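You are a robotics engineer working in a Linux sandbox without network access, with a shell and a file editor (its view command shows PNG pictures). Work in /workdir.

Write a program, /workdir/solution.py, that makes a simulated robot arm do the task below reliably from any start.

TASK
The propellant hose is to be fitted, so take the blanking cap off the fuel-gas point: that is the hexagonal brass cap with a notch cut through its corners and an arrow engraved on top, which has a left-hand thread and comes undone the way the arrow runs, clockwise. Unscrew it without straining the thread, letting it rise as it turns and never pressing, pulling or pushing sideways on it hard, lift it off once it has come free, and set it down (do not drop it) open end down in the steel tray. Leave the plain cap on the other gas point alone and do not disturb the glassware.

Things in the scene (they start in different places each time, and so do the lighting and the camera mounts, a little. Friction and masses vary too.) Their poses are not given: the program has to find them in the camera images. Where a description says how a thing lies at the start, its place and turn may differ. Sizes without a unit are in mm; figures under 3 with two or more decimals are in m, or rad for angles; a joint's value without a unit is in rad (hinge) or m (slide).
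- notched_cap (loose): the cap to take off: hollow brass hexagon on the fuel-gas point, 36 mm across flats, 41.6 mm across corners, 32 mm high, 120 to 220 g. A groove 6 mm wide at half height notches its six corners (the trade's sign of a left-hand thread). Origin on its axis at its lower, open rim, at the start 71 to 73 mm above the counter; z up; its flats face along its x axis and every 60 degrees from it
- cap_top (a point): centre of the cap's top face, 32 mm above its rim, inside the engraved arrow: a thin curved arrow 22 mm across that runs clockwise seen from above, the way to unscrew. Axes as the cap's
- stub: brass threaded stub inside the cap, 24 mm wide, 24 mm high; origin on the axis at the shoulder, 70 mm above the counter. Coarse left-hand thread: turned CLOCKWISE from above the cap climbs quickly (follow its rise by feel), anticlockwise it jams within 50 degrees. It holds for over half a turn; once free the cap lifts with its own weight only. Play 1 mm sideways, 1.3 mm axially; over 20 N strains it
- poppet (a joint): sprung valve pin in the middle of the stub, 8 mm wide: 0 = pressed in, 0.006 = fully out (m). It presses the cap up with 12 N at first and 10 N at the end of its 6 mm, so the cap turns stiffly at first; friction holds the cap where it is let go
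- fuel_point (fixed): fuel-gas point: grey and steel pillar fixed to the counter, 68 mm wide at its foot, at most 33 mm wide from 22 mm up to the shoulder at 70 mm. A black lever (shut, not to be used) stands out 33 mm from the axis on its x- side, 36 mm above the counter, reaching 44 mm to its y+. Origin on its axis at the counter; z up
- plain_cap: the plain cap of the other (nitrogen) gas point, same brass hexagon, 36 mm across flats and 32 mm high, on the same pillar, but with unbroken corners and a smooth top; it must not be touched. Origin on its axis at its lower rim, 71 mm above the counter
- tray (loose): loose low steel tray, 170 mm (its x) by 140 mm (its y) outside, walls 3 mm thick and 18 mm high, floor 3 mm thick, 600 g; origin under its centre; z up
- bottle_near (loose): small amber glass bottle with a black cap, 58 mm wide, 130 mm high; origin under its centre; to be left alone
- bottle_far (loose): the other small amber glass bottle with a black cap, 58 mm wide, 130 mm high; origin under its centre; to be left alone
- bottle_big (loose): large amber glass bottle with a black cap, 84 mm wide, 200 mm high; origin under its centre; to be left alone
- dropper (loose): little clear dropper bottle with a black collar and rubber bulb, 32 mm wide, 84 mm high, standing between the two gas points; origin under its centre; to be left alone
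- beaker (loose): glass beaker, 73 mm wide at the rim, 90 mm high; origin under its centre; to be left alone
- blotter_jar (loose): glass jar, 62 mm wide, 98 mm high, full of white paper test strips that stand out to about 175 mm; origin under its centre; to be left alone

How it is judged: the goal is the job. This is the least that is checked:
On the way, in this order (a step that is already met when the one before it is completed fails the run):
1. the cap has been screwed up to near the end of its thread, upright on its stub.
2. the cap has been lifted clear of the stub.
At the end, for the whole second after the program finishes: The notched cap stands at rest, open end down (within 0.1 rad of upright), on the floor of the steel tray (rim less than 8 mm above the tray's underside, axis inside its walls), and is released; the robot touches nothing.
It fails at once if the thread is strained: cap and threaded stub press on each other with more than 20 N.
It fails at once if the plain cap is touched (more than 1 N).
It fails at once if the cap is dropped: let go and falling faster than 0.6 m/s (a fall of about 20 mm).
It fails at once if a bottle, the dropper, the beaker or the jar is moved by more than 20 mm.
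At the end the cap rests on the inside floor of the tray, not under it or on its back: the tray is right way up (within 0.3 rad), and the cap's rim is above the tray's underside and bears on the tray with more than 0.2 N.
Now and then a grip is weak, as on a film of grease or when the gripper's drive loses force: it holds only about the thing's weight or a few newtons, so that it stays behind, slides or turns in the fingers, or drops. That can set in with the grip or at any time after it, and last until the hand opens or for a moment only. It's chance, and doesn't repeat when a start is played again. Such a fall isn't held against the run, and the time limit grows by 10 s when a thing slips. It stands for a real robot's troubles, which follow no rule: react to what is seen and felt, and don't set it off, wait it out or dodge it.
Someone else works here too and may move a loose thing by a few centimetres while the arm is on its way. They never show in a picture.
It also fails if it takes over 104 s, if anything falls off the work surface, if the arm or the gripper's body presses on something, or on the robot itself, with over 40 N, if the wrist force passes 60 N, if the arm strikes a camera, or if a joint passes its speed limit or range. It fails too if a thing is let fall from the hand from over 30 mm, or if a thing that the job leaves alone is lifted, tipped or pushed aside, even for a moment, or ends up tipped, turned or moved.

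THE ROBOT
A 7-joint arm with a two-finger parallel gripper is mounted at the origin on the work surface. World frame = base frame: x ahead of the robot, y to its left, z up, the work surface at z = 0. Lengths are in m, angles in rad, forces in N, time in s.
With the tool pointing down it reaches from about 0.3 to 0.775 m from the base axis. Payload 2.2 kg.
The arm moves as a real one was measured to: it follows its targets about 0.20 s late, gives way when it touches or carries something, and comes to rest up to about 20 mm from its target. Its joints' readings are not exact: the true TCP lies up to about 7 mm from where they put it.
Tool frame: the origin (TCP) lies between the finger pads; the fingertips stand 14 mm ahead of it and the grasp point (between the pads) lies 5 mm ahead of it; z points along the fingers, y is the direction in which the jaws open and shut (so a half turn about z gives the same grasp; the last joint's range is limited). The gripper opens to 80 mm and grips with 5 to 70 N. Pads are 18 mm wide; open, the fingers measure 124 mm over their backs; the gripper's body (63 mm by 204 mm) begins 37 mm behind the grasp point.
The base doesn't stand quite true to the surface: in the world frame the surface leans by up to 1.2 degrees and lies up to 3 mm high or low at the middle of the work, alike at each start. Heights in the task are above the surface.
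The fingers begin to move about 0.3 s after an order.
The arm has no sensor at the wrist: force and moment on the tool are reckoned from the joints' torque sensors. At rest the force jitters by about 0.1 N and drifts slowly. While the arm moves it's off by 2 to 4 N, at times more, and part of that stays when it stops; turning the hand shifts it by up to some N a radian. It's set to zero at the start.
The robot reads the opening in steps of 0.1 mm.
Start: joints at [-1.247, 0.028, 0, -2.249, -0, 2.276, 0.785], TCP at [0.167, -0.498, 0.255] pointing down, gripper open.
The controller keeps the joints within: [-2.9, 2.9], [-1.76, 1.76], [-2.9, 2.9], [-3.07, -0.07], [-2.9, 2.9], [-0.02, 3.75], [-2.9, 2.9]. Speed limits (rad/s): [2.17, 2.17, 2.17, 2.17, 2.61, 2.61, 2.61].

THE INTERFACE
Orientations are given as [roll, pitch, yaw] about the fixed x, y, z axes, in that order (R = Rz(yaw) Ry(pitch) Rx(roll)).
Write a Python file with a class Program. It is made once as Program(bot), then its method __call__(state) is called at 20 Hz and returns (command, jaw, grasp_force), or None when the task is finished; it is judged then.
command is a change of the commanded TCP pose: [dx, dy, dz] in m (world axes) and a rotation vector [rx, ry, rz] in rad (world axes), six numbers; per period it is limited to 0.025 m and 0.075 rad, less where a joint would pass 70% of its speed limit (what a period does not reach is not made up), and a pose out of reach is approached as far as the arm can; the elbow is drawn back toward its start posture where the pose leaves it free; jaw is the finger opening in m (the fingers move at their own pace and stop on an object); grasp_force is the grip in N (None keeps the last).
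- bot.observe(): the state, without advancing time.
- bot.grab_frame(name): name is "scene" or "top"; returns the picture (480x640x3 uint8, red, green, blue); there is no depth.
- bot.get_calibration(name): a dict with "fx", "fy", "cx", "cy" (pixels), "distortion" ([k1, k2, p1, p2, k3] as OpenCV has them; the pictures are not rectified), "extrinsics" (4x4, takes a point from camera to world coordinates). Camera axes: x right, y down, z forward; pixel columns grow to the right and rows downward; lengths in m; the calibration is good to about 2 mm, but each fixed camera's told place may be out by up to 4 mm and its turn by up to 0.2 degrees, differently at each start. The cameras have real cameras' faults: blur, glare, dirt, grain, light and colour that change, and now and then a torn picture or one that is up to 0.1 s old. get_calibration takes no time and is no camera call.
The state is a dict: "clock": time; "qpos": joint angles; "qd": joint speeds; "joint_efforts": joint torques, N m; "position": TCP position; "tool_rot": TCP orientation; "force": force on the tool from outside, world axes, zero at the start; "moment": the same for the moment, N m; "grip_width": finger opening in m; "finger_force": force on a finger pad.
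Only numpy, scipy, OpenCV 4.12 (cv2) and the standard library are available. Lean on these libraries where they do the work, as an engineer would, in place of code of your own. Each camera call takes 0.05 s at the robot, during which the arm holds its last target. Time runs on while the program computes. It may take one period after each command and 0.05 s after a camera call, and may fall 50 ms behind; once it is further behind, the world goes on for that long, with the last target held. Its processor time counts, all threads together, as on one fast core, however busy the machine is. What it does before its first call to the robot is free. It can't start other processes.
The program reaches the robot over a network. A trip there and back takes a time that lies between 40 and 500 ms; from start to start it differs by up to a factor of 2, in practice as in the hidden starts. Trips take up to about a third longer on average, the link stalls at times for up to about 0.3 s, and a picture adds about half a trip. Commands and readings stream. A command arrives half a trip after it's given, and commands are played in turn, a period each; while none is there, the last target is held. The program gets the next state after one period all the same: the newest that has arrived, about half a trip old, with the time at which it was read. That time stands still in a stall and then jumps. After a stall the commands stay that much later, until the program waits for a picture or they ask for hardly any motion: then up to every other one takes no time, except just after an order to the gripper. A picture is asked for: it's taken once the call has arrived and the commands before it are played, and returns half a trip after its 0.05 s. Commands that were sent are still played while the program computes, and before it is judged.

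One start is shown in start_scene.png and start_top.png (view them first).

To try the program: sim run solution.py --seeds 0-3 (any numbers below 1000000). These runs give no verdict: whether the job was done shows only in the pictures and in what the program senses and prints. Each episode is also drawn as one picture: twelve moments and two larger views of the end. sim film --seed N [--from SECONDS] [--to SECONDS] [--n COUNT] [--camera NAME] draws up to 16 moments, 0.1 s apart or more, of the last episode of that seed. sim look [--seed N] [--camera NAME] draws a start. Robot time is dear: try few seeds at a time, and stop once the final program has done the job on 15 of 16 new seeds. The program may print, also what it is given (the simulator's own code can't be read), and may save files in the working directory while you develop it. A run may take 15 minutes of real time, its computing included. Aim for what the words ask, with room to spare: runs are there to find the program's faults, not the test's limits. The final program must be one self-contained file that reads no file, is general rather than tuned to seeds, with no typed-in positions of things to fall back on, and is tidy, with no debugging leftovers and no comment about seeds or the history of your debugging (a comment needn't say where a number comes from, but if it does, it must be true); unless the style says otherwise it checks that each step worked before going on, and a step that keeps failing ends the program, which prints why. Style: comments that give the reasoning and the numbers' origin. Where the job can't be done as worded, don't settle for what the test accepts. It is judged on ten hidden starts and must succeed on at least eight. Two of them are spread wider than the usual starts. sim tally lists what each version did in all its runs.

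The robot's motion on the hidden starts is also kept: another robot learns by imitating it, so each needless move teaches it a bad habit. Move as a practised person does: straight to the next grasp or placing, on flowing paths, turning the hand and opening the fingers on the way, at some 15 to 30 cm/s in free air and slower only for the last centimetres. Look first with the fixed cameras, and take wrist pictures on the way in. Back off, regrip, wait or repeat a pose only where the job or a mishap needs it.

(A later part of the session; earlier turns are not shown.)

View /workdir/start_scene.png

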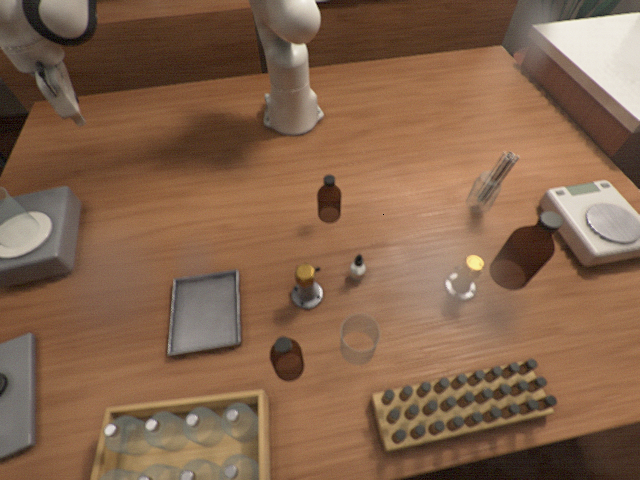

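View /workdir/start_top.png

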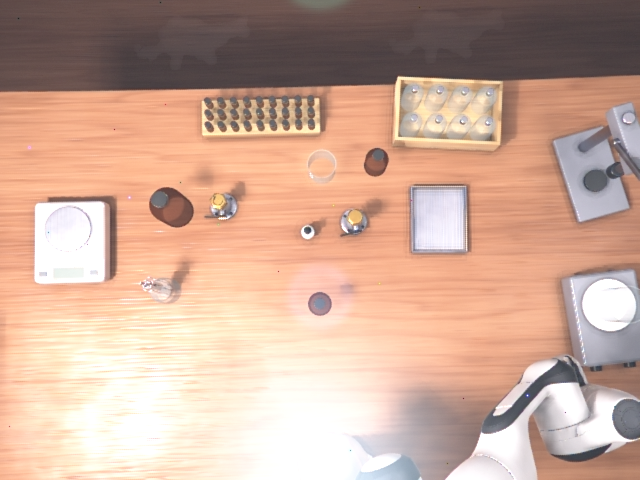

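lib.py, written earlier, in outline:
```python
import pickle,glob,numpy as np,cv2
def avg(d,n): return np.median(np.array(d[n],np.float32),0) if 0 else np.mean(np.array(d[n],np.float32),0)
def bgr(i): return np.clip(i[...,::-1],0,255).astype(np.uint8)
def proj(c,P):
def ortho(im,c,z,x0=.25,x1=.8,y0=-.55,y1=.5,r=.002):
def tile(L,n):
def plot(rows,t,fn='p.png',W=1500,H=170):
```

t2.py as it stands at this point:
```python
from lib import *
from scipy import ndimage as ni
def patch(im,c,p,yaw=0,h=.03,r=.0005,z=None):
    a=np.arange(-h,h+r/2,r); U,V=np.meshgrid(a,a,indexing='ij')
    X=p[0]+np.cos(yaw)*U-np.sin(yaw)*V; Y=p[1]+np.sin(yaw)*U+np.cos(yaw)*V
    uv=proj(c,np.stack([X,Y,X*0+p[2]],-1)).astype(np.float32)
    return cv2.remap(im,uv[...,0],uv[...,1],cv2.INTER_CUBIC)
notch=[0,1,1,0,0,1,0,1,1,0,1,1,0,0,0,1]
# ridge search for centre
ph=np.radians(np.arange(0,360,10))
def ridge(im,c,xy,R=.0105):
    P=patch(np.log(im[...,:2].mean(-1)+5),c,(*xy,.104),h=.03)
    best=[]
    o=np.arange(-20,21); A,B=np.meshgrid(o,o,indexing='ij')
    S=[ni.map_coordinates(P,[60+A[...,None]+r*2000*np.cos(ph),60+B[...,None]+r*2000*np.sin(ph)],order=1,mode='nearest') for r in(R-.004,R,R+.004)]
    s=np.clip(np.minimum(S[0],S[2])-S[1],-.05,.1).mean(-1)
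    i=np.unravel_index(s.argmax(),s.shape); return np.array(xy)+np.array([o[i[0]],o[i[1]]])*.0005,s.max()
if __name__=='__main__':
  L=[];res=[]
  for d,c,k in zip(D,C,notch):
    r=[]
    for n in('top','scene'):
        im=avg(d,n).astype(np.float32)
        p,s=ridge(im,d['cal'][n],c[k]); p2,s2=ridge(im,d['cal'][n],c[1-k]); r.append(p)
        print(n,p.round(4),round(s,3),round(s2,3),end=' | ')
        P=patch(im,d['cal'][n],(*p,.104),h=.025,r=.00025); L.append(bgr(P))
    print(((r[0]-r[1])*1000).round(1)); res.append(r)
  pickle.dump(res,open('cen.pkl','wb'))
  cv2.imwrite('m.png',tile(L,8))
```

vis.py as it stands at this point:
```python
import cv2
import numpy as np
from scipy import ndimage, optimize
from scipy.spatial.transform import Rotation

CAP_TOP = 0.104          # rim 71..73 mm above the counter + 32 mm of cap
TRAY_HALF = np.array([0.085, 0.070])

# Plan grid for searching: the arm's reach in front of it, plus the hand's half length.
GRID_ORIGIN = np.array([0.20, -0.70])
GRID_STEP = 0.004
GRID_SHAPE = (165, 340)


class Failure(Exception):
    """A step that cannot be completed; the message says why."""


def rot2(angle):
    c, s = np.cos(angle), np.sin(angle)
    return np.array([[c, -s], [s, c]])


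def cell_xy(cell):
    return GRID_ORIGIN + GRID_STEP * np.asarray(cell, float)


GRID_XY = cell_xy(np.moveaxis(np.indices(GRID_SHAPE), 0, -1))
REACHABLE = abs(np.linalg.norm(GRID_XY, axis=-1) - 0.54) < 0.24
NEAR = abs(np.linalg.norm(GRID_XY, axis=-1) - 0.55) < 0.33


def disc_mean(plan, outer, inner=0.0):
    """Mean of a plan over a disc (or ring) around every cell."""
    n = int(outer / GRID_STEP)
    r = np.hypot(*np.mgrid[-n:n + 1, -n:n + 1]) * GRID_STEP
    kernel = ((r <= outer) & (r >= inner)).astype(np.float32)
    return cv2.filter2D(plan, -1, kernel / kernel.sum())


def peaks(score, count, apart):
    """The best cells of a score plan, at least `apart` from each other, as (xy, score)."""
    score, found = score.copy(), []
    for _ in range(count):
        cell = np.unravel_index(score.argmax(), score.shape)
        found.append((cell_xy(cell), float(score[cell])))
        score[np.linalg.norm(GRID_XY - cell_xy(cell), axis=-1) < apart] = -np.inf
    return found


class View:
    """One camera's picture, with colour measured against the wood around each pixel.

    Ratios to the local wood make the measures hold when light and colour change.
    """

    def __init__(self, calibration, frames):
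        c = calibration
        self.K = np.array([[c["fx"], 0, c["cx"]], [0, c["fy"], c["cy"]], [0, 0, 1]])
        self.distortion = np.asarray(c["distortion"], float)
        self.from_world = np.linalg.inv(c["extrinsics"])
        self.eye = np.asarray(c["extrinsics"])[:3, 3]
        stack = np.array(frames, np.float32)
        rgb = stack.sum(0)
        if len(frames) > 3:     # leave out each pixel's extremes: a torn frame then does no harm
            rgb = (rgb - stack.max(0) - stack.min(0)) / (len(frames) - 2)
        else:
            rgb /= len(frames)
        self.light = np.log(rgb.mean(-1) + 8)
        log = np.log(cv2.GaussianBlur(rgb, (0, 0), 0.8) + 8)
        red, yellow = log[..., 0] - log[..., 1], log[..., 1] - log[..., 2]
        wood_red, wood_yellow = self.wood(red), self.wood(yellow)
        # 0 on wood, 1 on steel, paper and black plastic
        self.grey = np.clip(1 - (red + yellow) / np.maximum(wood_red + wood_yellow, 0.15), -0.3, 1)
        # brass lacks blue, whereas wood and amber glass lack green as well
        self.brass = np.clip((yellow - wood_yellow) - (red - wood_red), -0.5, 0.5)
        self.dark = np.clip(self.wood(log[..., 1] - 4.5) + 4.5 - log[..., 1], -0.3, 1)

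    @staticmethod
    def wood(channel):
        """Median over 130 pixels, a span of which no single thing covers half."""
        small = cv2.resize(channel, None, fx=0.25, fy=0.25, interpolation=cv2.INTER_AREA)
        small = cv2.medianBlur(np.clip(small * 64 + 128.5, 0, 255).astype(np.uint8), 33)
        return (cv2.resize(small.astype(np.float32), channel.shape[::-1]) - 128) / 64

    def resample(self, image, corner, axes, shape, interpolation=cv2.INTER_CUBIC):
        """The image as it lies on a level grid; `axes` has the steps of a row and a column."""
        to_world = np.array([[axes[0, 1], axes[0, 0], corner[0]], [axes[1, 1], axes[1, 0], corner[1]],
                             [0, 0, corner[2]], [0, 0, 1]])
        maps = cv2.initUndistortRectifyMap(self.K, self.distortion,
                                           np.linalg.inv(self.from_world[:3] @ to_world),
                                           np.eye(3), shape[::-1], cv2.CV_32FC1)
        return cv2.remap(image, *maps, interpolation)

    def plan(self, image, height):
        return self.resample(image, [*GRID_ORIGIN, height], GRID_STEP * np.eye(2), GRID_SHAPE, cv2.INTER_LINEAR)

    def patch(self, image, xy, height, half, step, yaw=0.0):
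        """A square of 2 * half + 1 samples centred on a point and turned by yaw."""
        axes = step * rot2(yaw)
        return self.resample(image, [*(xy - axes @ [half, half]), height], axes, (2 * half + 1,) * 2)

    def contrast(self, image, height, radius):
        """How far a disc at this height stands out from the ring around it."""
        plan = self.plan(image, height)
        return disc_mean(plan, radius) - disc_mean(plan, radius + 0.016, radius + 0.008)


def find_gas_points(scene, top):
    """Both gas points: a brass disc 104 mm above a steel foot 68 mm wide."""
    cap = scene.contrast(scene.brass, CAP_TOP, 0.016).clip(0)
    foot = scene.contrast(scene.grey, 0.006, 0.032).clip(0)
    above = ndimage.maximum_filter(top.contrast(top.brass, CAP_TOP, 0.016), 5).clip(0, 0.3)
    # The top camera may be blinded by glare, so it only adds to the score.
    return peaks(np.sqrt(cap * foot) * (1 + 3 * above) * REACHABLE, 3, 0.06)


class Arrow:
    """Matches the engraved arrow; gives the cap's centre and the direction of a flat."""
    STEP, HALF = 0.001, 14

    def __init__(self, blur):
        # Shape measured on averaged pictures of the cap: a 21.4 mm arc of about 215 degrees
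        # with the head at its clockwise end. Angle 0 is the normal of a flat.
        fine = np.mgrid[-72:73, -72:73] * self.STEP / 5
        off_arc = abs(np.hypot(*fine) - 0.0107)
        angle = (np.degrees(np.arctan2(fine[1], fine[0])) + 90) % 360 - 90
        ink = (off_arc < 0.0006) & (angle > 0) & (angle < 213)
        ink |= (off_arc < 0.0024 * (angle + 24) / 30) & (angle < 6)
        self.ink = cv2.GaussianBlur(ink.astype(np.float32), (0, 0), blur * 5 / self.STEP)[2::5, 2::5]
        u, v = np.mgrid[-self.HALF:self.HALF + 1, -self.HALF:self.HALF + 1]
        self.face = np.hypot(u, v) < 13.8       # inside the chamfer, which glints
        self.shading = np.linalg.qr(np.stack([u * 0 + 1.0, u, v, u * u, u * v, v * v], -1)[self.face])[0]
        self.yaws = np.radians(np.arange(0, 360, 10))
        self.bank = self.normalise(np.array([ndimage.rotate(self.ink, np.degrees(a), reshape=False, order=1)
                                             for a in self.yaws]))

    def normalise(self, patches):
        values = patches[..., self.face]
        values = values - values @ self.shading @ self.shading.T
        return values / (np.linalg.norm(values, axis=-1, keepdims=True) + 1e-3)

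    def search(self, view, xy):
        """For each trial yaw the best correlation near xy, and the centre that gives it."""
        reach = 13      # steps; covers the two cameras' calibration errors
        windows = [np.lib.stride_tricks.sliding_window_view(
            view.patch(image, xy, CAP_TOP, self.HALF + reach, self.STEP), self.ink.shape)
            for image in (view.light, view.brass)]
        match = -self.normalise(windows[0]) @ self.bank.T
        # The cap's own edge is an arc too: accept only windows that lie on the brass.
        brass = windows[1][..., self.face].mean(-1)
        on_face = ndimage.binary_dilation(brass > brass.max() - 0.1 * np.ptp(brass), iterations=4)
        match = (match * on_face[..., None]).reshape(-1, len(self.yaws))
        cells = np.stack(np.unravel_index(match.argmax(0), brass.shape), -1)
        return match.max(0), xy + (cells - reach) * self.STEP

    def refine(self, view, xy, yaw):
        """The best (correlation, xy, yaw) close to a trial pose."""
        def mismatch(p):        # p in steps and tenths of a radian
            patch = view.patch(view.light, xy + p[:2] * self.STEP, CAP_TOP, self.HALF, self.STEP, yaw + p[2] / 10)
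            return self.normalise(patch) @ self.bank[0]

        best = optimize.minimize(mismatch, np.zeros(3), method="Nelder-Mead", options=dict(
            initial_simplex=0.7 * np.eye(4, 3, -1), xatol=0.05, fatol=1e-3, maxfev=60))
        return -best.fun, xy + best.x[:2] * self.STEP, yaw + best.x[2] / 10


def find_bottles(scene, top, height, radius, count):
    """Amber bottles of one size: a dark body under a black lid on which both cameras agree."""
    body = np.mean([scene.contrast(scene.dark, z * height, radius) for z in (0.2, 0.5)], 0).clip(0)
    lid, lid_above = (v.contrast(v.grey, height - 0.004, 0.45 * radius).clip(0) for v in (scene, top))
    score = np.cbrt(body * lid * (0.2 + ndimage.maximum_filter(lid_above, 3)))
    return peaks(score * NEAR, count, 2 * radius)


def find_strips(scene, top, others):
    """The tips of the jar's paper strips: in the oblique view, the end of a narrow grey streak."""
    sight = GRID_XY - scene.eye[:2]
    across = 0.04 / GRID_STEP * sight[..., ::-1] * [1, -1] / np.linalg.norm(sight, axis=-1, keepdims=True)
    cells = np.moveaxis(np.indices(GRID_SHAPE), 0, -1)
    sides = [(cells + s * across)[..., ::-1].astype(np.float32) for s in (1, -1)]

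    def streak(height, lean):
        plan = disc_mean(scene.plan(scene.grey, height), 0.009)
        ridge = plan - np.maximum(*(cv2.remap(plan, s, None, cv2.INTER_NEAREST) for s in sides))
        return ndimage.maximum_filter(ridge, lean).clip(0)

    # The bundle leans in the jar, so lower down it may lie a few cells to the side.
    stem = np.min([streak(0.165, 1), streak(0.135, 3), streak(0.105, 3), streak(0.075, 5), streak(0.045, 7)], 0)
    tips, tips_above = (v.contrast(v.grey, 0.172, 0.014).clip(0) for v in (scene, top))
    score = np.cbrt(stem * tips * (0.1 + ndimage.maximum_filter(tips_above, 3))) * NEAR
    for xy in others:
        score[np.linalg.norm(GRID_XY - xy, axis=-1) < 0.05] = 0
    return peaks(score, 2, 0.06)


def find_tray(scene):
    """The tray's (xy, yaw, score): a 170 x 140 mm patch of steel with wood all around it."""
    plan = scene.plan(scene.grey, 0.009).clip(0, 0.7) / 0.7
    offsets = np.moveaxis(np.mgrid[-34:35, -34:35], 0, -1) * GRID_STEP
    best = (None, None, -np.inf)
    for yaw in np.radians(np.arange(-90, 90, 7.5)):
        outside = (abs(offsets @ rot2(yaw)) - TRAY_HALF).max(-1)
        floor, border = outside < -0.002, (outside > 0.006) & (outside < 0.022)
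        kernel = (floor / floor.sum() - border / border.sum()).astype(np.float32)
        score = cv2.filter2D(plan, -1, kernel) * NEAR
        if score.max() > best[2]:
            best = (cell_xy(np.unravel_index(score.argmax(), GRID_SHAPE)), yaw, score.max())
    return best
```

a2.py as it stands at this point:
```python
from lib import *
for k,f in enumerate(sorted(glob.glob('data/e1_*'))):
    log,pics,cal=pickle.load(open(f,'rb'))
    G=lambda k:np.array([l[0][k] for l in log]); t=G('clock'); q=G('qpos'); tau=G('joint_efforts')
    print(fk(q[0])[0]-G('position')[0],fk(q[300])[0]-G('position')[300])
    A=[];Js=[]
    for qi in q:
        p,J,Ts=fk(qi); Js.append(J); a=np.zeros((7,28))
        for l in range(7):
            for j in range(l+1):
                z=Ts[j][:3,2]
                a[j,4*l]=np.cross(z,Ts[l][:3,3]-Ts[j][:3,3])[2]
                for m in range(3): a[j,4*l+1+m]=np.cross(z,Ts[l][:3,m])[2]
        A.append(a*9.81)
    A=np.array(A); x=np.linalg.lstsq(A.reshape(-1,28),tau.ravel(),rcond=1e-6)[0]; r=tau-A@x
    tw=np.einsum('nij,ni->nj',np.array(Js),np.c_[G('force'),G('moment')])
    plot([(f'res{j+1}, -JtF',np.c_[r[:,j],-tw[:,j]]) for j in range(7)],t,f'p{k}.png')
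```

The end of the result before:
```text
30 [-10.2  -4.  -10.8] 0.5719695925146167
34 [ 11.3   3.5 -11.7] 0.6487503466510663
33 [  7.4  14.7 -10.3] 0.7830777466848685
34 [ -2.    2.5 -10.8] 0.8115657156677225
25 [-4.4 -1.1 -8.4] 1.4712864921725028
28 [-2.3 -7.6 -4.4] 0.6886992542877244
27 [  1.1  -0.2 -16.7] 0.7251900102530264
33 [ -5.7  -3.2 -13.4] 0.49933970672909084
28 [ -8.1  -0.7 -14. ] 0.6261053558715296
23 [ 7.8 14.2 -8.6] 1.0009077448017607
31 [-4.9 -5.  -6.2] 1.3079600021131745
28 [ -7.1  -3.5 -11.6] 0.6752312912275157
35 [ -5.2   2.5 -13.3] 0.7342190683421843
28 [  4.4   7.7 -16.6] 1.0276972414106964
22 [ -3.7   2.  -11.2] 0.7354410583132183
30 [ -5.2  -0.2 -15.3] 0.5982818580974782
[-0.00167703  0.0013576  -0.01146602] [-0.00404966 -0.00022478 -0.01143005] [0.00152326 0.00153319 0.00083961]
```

```bash
cd /workdir; python3 - <<'E'
s=open('vis.py').read()
s=s.replace("class Failure","""# Counter frame to world frame. The counter's lean (0.66 degrees, about x) and height are alike at
# each start; they were measured by stereo on the wood grain. All planning is in the counter frame.
COUNTER = np.eye(4)
COUNTER[2] = [0, -0.0115, 1, -0.002]


class Failure""",1)
s=s.replace('self.from_world = np.linalg.inv(c["extrinsics"])','self.from_world = np.linalg.inv(c["extrinsics"]) @ COUNTER')
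s=s.replace("""ndimage.maximum_filter(tips_above, 3))) * NEAR""","""ndimage.maximum_filter(tips_above, 3))) * REACHABLE""")
a=s.index("    plan = scene.plan(scene.grey, 0.009)")
s=s[:a]+'''    plan = scene.plan(scene.grey, 0.009).clip(0, 0.7)[::2, ::2] / 0.7       # 8 mm cells will do
    offsets = np.moveaxis(np.mgrid[-17:18, -17:18], 0, -1) * 2 * GRID_STEP
    best = (None, None, -np.inf)
    for yaw in np.radians(np.arange(-90, 90, 15)):
        outside = (abs(offsets @ rot2(yaw)) - TRAY_HALF).max(-1)
        floor, border = outside < 0, (outside > 0.004) & (outside < 0.022)
        kernel = (floor / floor.sum() - border / border.sum()).astype(np.float32)
        score = cv2.filter2D(plan, -1, kernel) * REACHABLE[::2, ::2]
        if score.max() > best[2]:
            best = (cell_xy(2 * np.array(np.unravel_index(score.argmax(), score.shape))), yaw, score.max())
    return best
'''
open('vis.py','w').write(s)
E
cat > e2_body.py <<'E'

import pickle,time
DT=.05
def timed(points, speed):
    """points Nx4, speed limit per point"""
    d=np.diff(points,axis=0); ds=np.maximum(np.linalg.norm(d[:,:3],axis=1),abs(d[:,3])*.3/1.3)+1e-9
    v=speed.copy(); v[0]=v[-1]=0
    for i in range(len(ds)): v[i+1]=min(v[i+1],np.sqrt(v[i]**2+2*.6*ds[i]))
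    for i in range(len(ds))[::-1]: v[i]=min(v[i],np.sqrt(v[i+1]**2+2*.4*ds[i]))
    t=np.r_[0,np.cumsum(2*ds/(v[1:]+v[:-1]))]
    tt=np.arange(-.1,t[-1]+.15,DT)
    return ndimage.uniform_filter1d(np.stack([np.interp(tt,t,c) for c in points.T],1),3,axis=0,mode='nearest')
class Program:
    def __init__(s,bot):
        s.A={'top':Arrow(.0012),'scene':Arrow(.0016)}
        s.bot=bot; s.log=[]; s.pics=[]; s.g=s.run(); s.jaw=.064; s.f=5; s.yaw=None; s.ph=0
    def __call__(s,st):
        s.st=st; R=Rotation.from_euler('xyz',st['tool_rot']).as_matrix()
        y=np.arctan2(R[1,0],R[0,0]); s.yaw=y if s.yaw is None else s.yaw+(y-s.yaw+np.pi)%(2*np.pi)-np.pi
        p=st['position']+.005*R[:,2]; p[2]-=COUNTER[2,1]*p[1]+COUNTER[2,3]
        s.pose=np.r_[p,s.yaw]; s.tilt=np.cross(-R[:,2],[0,.0115,1])[:2]
        if not s.log: s.cmd=s.pose.copy(); s.trim=np.zeros(4); s.ct=np.zeros(2); s.hist=[s.pose.copy()]; s.bias=np.zeros(3); s.b=np.zeros(2); s.y0=s.yaw; s.nt=s.ct.copy()
        s.F=st['force']-s.bias-np.r_[(rot2(s.yaw-s.y0)-np.eye(2))@s.b,0]
        c=next(s.g,None)
        s.log.append(dict(st,cmd=s.cmd.copy(),pose=s.pose,tilt=s.tilt,F=s.F,ph=s.ph,ct=s.ct.copy()))
        if c is None:
            pickle.dump((s.log,s.pics,s.info),open('/workdir/data/e2_%d.pkl'%(time.time()*1000),'wb')); return None
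        d=c-s.cmd; d[3]=np.clip(d[3],-.073,.073); s.cmd=s.cmd+d
        r=(Rotation.from_rotvec([*s.nt,0])*Rotation.from_rotvec([0,0,d[3]])*Rotation.from_rotvec([*s.ct,0]).inv()).as_rotvec(); s.ct=s.nt.copy()
        return np.r_[d[0],d[1],d[2]+COUNTER[2,1]*d[1],r],s.jaw,s.f
    def servo(s,ref):
        s.hist.append(ref); H=np.array(s.hist[-14:-3] or s.hist[:1])
        if len(H)>1: H=(H[:-1,None]+(H[1:]-H[:-1])[:,None]*np.linspace(0,1,6)[:,None]).reshape(-1,4)
        e=H-s.pose; s.err=np.r_[e[np.linalg.norm(e[:,:3],axis=1).argmin(),:3],e[abs(e[:,3]).argmin(),3]]
        sp=np.linalg.norm(s.hist[-1][:3]-s.hist[-min(8,len(s.hist))][:3])/.35
        w=np.clip(1.3-sp/.2,0.2,1)
        s.trim+=w*DT*2*np.clip(s.err,[-.008]*3+[-.05],[.008]*3+[.05]); s.nt=s.ct+w*DT*1.5*s.tilt
        return ref+s.trim
    def run(s):
        cal={n:s.bot.get_calibration(n) for n in('scene','top')}; fr={n:[] for n in cal}
        for i in range(4):
            for n in cal: fr[n].append(s.bot.grab_frame(n))
        V={n:View(cal[n],fr[n]) for n in cal}; A=s.A; res=[]
        for p,sc in find_gas_points(V['scene'],V['top'])[:2]:
            S={n:A[n].search(V[n],p) for n in V}; ev=sum(-np.log(1-S[n][0]**2) for n in V); k=ev.argmax()
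            res.append((ev.max(),[A[n].refine(V[n],S[n][1][k],A[n].yaws[k]) for n in('top','scene')]))
        r=max(res,key=lambda a:a[0])[1]; print(r); s.info=r
        xy=(r[0][1]+r[1][1])/2 if r[1][0]>.6 else r[0][1]; az=np.arctan2(xy[1],xy[0])
        hi=az+.785+2.6; yaw=hi-(hi-r[0][2]-np.pi/6)%(np.pi/3)
        G=np.r_[xy,.094,yaw]; B=G+[0,0,.045,0]; P=s.pose.copy()
        u=np.linspace(0,1,80)[:,None]; c1=P+(B-P)*[.5,.5,0,.5]; c2=B+[0,0,.1,0]
        pts=np.vstack([(1-u)**3*P+3*u*(1-u)**2*c1+3*u*u*(1-u)*c2+u**3*B,np.linspace(B,G,20)[1:]])
        for q in timed(pts,np.r_[np.full(80,.3),np.full(19,.05)]): yield s.servo(q)
        s.ph=1
        for i in range(20): yield s.servo(G)
        Y=np.array([l['pose'][3] for l in s.log]); F=np.array([l['force'] for l in s.log])
        M=np.vstack([rot2(y-s.y0)-np.eye(2) for y in Y]); s.b=np.linalg.lstsq(M,F[:,:2].ravel(),rcond=None)[0]; print('b',s.b)
        s.bias=np.r_[0,0,F[:,2].mean()]
        s.pics.append(s.bot.grab_frame('scene'))
        s.ph=2
        for i in range(50):
            s.jaw=max(.03,s.jaw-.001); yield s.cmd+np.r_[s.F[:2]*.002*DT,0,0]
        s.f=40; s.jaw=.02; s.ph=3
        for i in range(20): yield s.cmd+np.r_[s.F*.002*DT,0]
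        s.ph=4
        while s.st['qpos'][6]<2.5:
            if np.linalg.norm(s.F)>14: print('force'); return
            yield s.cmd+np.r_[(s.F+[0,0,1.5])*.004*DT,-.4*DT]+[0,0,.001*DT,0]
        s.pics.append(s.bot.grab_frame('scene'))
        s.ph=5
        for i in range(60):
            yield s.cmd+np.r_[s.F[:2]*.004*DT,np.clip((s.F[2]+5)*.005,-.01,.02)*DT,0]
        s.pics.append(s.bot.grab_frame('scene'))
E
cat vis.py e2_body.py > e2.py; sim run e2.py --seeds 3
cat > a3.py <<'E'
from lib import *
import sys
f=sorted(glob.glob('data/e2_*'))[int(sys.argv[1]) if len(sys.argv)>1 else -1]
log,pics,info=pickle.load(open(f,'rb'))
log=[l for l in log[1:]]
G=lambda k:np.array([l[k] for l in log]); ph=G('ph'); i1=np.argmax(ph>0); i0=i1-35; t=G('clock'); P=G('pose'); c=G('cmd')
g=np.r_[(info[0][1]+info[1][1])/2,.094]
sl=slice(i0,None)
plot([(n,y[sl]) for n,y in[('pos',np.clip(P[:,:3]-g,-.03,.04)*1e3),('cmd-pos',np.clip(c-P,-.025,.025)[:,:3]*1e3),('tilt,ct',np.degrees(np.c_[G('tilt'),G('ct')])),('yaw turned',np.degrees(P[i1,3]-P[:,3])),('F',G('F')),('M',G('moment')),('w',np.clip(G('grip_width'),0.03,.045)*1e3),('ff,ph',np.c_[G('finger_force'),ph*5])]],t[sl],'p.png')
E
python3 a3.py
```

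View /workdir/p.png

```text
seed 3: ran (28.4 s, 0.05 s of it while the program computed)
  peaks (forces smoothed over 0.04 s; joint_speed as a share of its limit): {'wrist_N': 3.29, 'joint_speed': 0.38}
  printed:
    [(np.float64(0.8291544335192228), array([ 0.4483198, -0.0665979]), np.float64(1.3061618583669583)), (np.float64(0.7708573424269917), array([ 0.44904567, -0.06322459]), np.float64(1.0881960159438786))]
    b [0.8573146  1.19129233]
seed 3 drawn, picture: /workdir/pics/film_19_3.png
1 run
```

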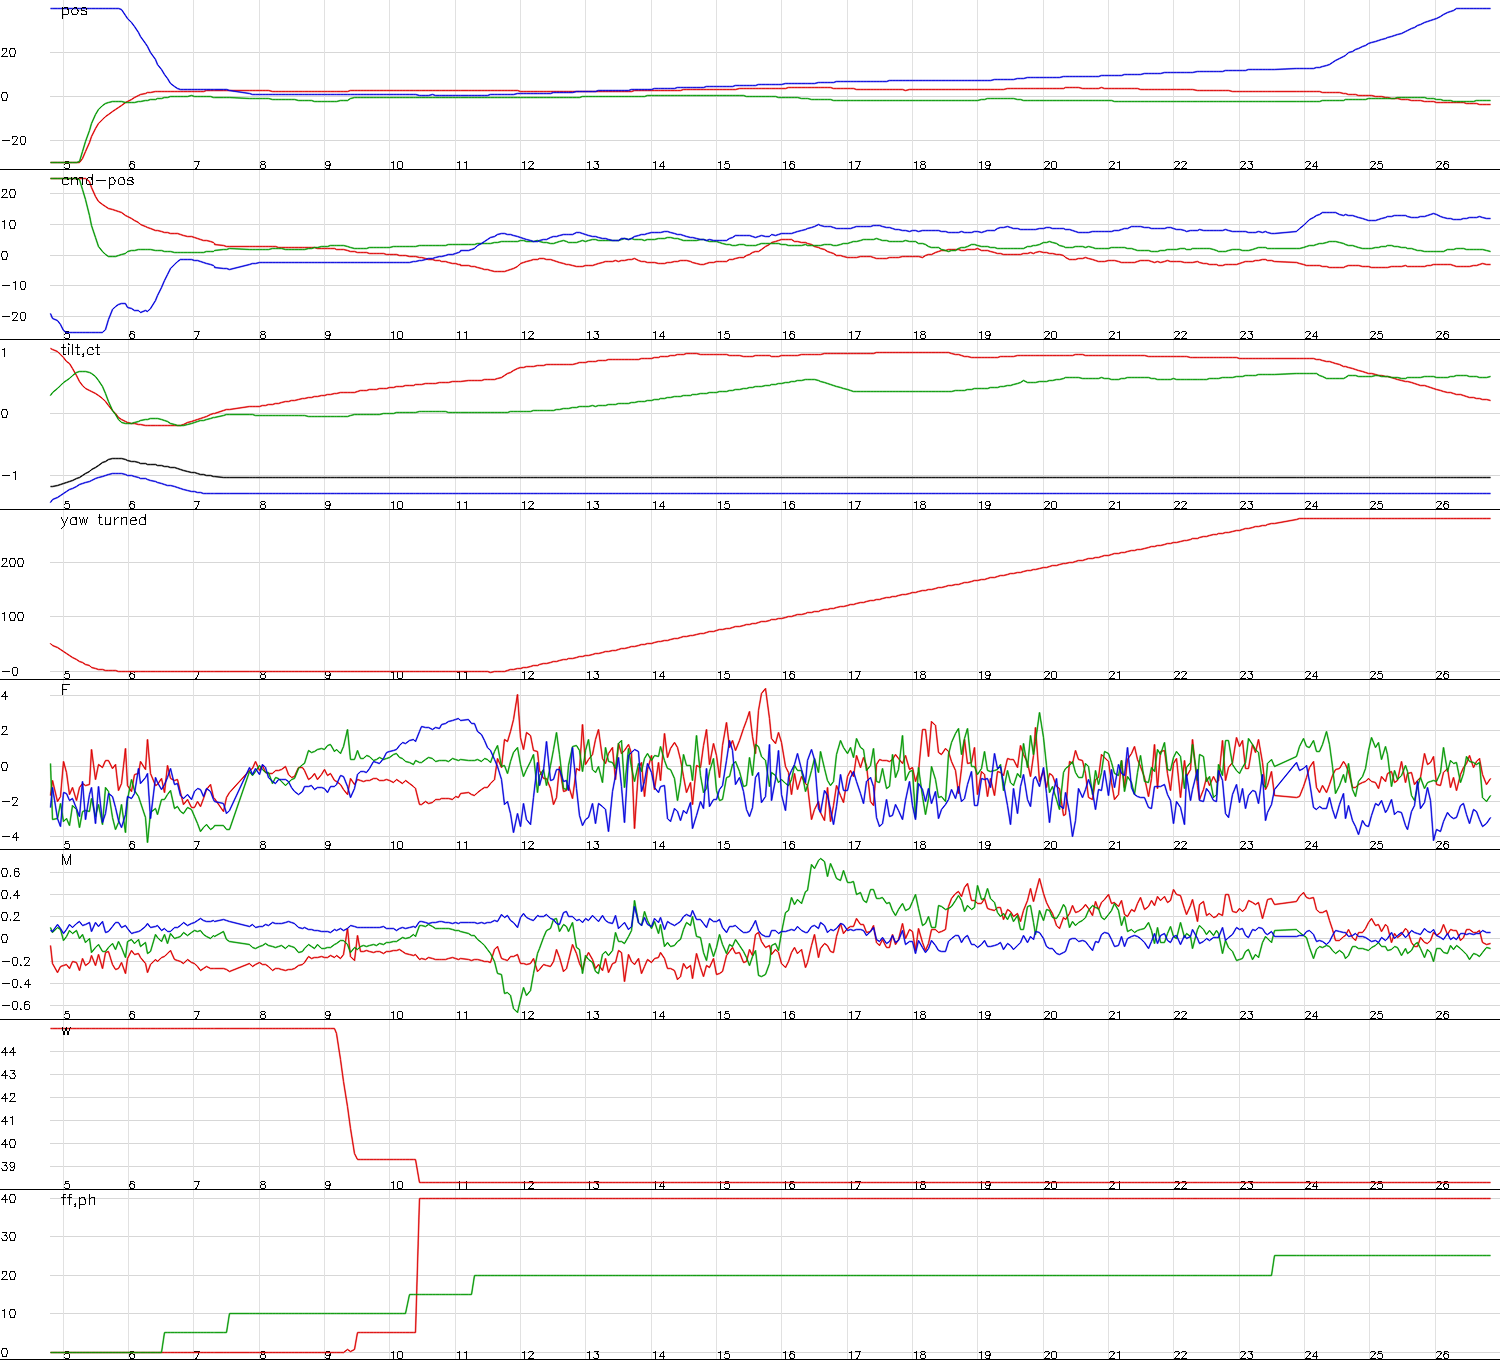

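```bash
cd /workdir; sed -i 's/^TCP=.*/TCP=.107+.1034-.0048/' lib.py; cat > a4.py <<'E'
from lib import *
def reg(q):
    A=[];Js=[]
    for qi in q:
        p,J,Ts=fk(qi); Js.append(J); a=np.zeros((7,28))
        for l in range(7):
            for j in range(l+1):
                z=Ts[j][:3,2]
                a[j,4*l]=np.cross(z,Ts[l][:3,3]-Ts[j][:3,3])[2]
                for m in range(3): a[j,4*l+1+m]=np.cross(z,Ts[l][:3,m])[2]
        A.append(a*9.81)
    return np.array(A),np.array(Js)
log,pics,info=pickle.load(open(sorted(glob.glob('data/e2_*'))[-1],'rb')); log=log[1:]
G=lambda k:np.array([l[k] for l in log]); t=G('clock'); A,Js=reg(G('qpos')); tau=G('joint_efforts')
rows=[]
R=[]
for L in (0,.1,.2):
    F=G('force');M=G('moment')+np.cross([0,0,L],F)
    tw=np.einsum('nij,ni->nj',Js,np.c_[F,M]); y=tau+tw
    x=np.linalg.lstsq(A.reshape(-1,28),y.ravel(),rcond=1e-3)[0]; R.append(y-A@x)
    print(L,np.diff(R[-1],axis=0)[150:].std(0).round(3))
plot([(f'res{j+1}',np.array(R)[:,:,j].T) for j in (0,1,3,4,5,6)]+[('q5,q6',G('qpos')[:,4:6]-G('qpos')[200,4:6]),('M',G('moment'))],t,'p.png')
cv2.imwrite('m.png',np.hstack([cv2.resize(bgr(p[100:300,200:400]),None,fx=3,fy=3,interpolation=cv2.INTER_CUBIC) for p in pics]))
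E
python3 a4.py
```

View /workdir/p.png

View /workdir/pics/film_19_3.png

```text
0 [0.075 0.115 0.086 0.139 0.055 0.12  0.037]
0.1 [0.075 0.063 0.083 0.083 0.042 0.055 0.037]
0.2 [0.075 0.125 0.083 0.124 0.057 0.111 0.037]
```

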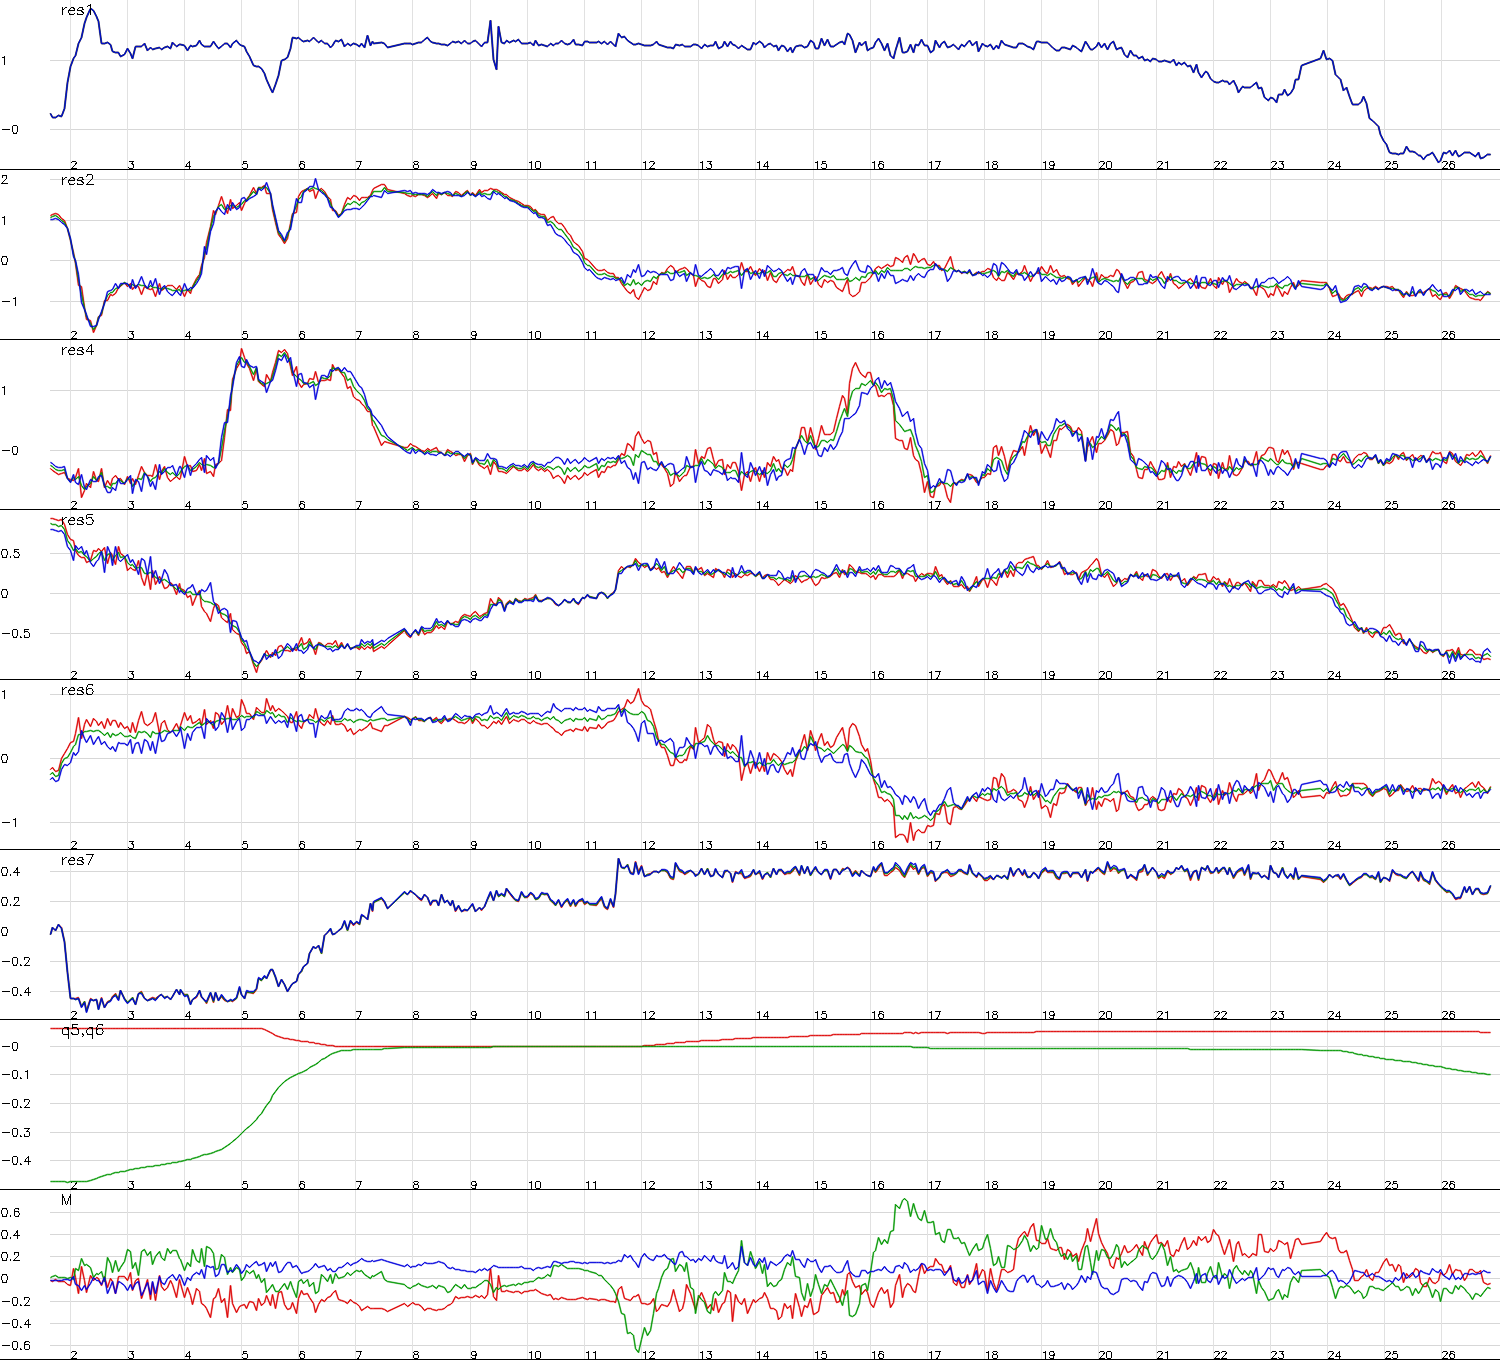

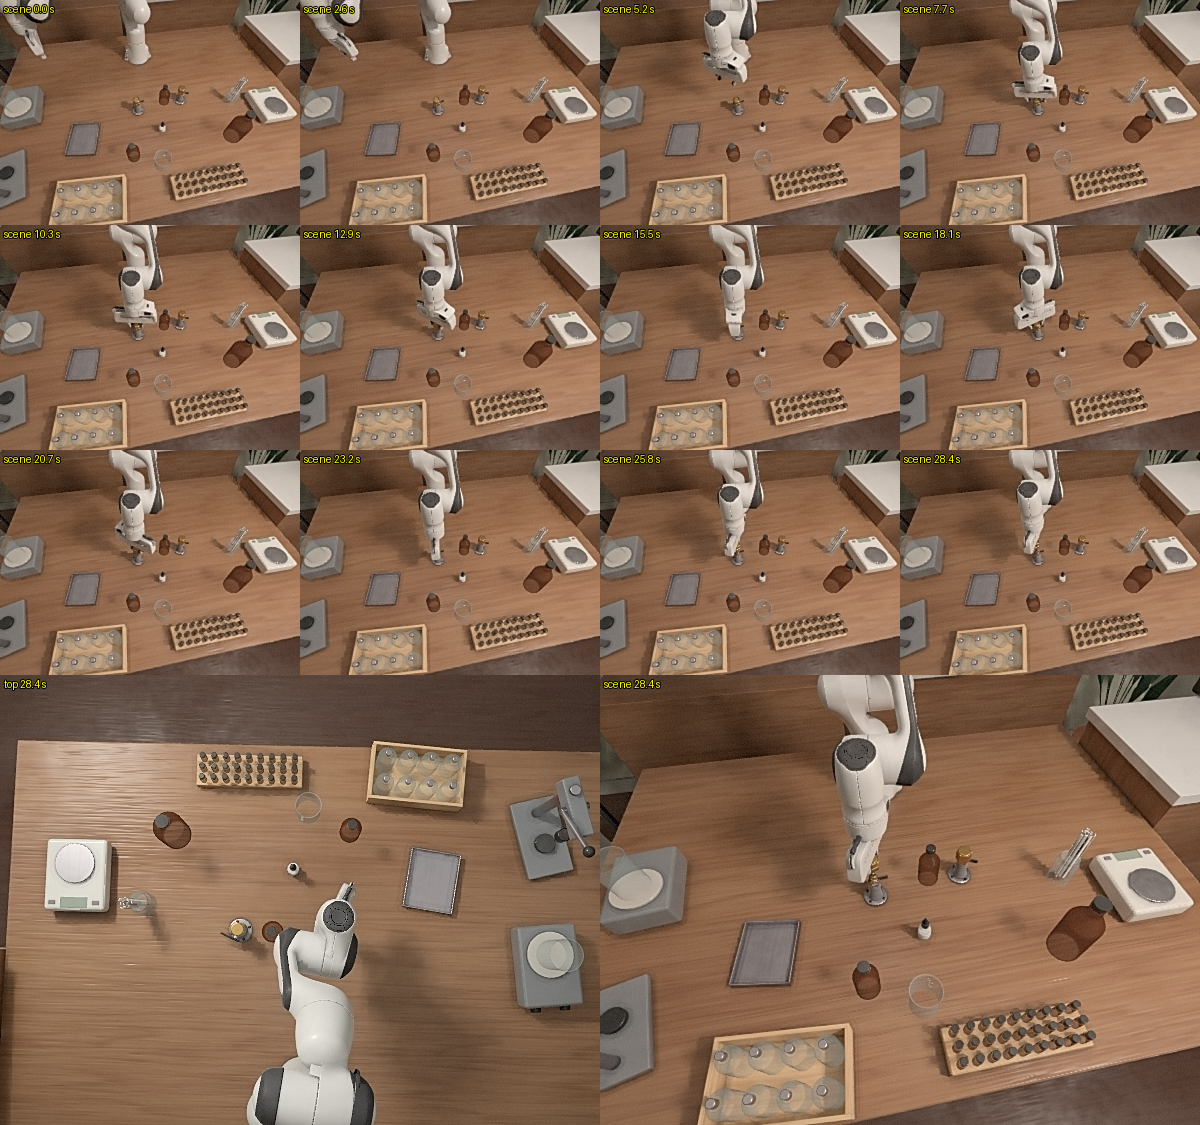

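```bash
cd /workdir; cat > t9.py <<'E'
from lib import *
from vis import *
from t2 import notch
import vis
class A2(Arrow):
    def __init__(s,blur,P,rad=13.8,clip=None,quad=True):
        s.clip=clip
        R,end,hl,hw,lw=P
        fine = np.mgrid[-72:73, -72:73] * s.STEP / 5
        off=abs(np.hypot(*fine)-R*1e-3); ang=(np.degrees(np.arctan2(fine[1], fine[0])) + 90) % 360 - 90
        sm=lambda x:np.clip(x+.5,0,1)
        ink=np.maximum(sm((lw*1e-3-off)/2e-4)*sm(ang+24-hl)*sm(end-ang), sm((hw*1e-3*(ang+24)/hl-off)/2e-4)*sm(hl-24-ang))
        s.ink = cv2.GaussianBlur(ink.astype(np.float32), (0, 0), blur * 5 )[2::5, 2::5]
        u, v = np.mgrid[-14:15, -14:15]; s.face = np.hypot(u, v) < rad
        s.shading = np.linalg.qr(np.stack([u * 0 + 1.0, u, v, u*u,u*v,v*v][:6 if quad else 3], -1)[s.face])[0]
        s.bank=[Arrow.normalise(s,s.ink)]
    def normalise(s,p):
        if s.clip: p=np.minimum(p,np.percentile(p[s.face],s.clip))
        return Arrow.normalise(s,p)
VV=[{n:View(d['cal'][n],d[n][:4]) for n in d['cal']} for d in D]
A={'top':Arrow(.0012),'scene':Arrow(.0016)}; I=[]
for V,c,k in zip(VV,C,notch):
    p=np.array(c[k]); S={n:A[n].search(V[n],p) for n in V}; j=sum(-np.log(1-S[n][0]**2) for n in V).argmax()
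    r={n:A[n].refine(V[n],S[n][1][j],A[n].yaws[j]) for n in V}
    if r['scene'][0]<.6:
        r['scene']=max((A['scene'].refine(V['scene'],r['top'][1]+np.array([a,b])*1e-3,r['top'][2]) for a in(-6,-3,0,3,6) for b in(-3,0,3)),key=lambda x:x[0]-abs(x[2]-r['top'][2]))
    I.append(r)
def ev(P,bl=(1.2,1.6),**k):
    a={'top':A2(bl[0],P,**k),'scene':A2(bl[1],P,**k)}
    r=np.array([[ (lambda x:(x[0],np.degrees(x[2])))(a[n].refine(V[n],*i[n][1:])) for n in a] for V,i in zip(VV,I)])
    dy=r[:,0,1]-r[:,1,1]; print(P,bl,k,r[:,:,0].mean(0).round(3),'dy',dy.mean().round(1),dy.std().round(1)); return r
P=[10.7,213,30,2.4,.6]
ev(P)
for i,vs in enumerate([(10.3,11.1),(200,225),(22,38),(1.8,3.2),(.45,.8)]):
    for v in vs: Q=list(P);Q[i]=v;ev(Q)
for bl in((.9,1.3),(1.5,2.)): ev(P,bl)
for k in(dict(clip=70),dict(clip=85),dict(rad=13),dict(rad=14.4),dict(quad=False),dict(quad=False,clip=70)): ev(P,**k)
E
OMP_NUM_THREADS=1 python3 t9.py
```

```text
[10.7, 213, 30, 2.4, 0.6] (1.2, 1.6) {} [0.848 0.727] dy 1.5 5.7
[10.3, 213, 30, 2.4, 0.6] (1.2, 1.6) {} [0.827 0.721] dy 2.1 6.5
[11.1, 213, 30, 2.4, 0.6] (1.2, 1.6) {} [0.834 0.718] dy 1.1 6.9
[10.7, 200, 30, 2.4, 0.6] (1.2, 1.6) {} [0.835 0.709] dy 2.7 6.4
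[10.7, 225, 30, 2.4, 0.6] (1.2, 1.6) {} [0.841 0.737] dy 1.3 5.7
[10.7, 213, 22, 2.4, 0.6] (1.2, 1.6) {} [0.833 0.708] dy 1.6 5.7
[10.7, 213, 38, 2.4, 0.6] (1.2, 1.6) {} [0.849 0.731] dy 3.2 5.9
[10.7, 213, 30, 1.8, 0.6] (1.2, 1.6) {} [0.83 0.69] dy 1.8 6.0
[10.7, 213, 30, 3.2, 0.6] (1.2, 1.6) {} [0.849 0.753] dy 2.2 6.3
[10.7, 213, 30, 2.4, 0.45] (1.2, 1.6) {} [0.856 0.754] dy 2.2 6.5
[10.7, 213, 30, 2.4, 0.8] (1.2, 1.6) {} [0.828 0.691] dy 1.7 6.3
[10.7, 213, 30, 2.4, 0.6] (0.9, 1.3) {} [0.823 0.699] dy 1.3 6.1
[10.7, 213, 30, 2.4, 0.6] (1.5, 2.0) {} [0.85  0.747] dy 2.5 6.3
[10.7, 213, 30, 2.4, 0.6] (1.2, 1.6) {'clip': 70} [0.84  0.744] dy 0.7 6.2
[10.7, 213, 30, 2.4, 0.6] (1.2, 1.6) {'clip': 85} [0.843 0.744] dy 0.5 6.1
[10.7, 213, 30, 2.4, 0.6] (1.2, 1.6) {'rad': 13} [0.82  0.753] dy 0.3 6.7
[10.7, 213, 30, 2.4, 0.6] (1.2, 1.6) {'rad': 14.4} [0.851 0.698] dy 3.0 6.0
[10.7, 213, 30, 2.4, 0.6] (1.2, 1.6) {'quad': False} [0.857 0.792] dy 1.9 5.7
[10.7, 213, 30, 2.4, 0.6] (1.2, 1.6) {'quad': False, 'clip': 70} [0.86  0.809] dy 1.2 6.4
```

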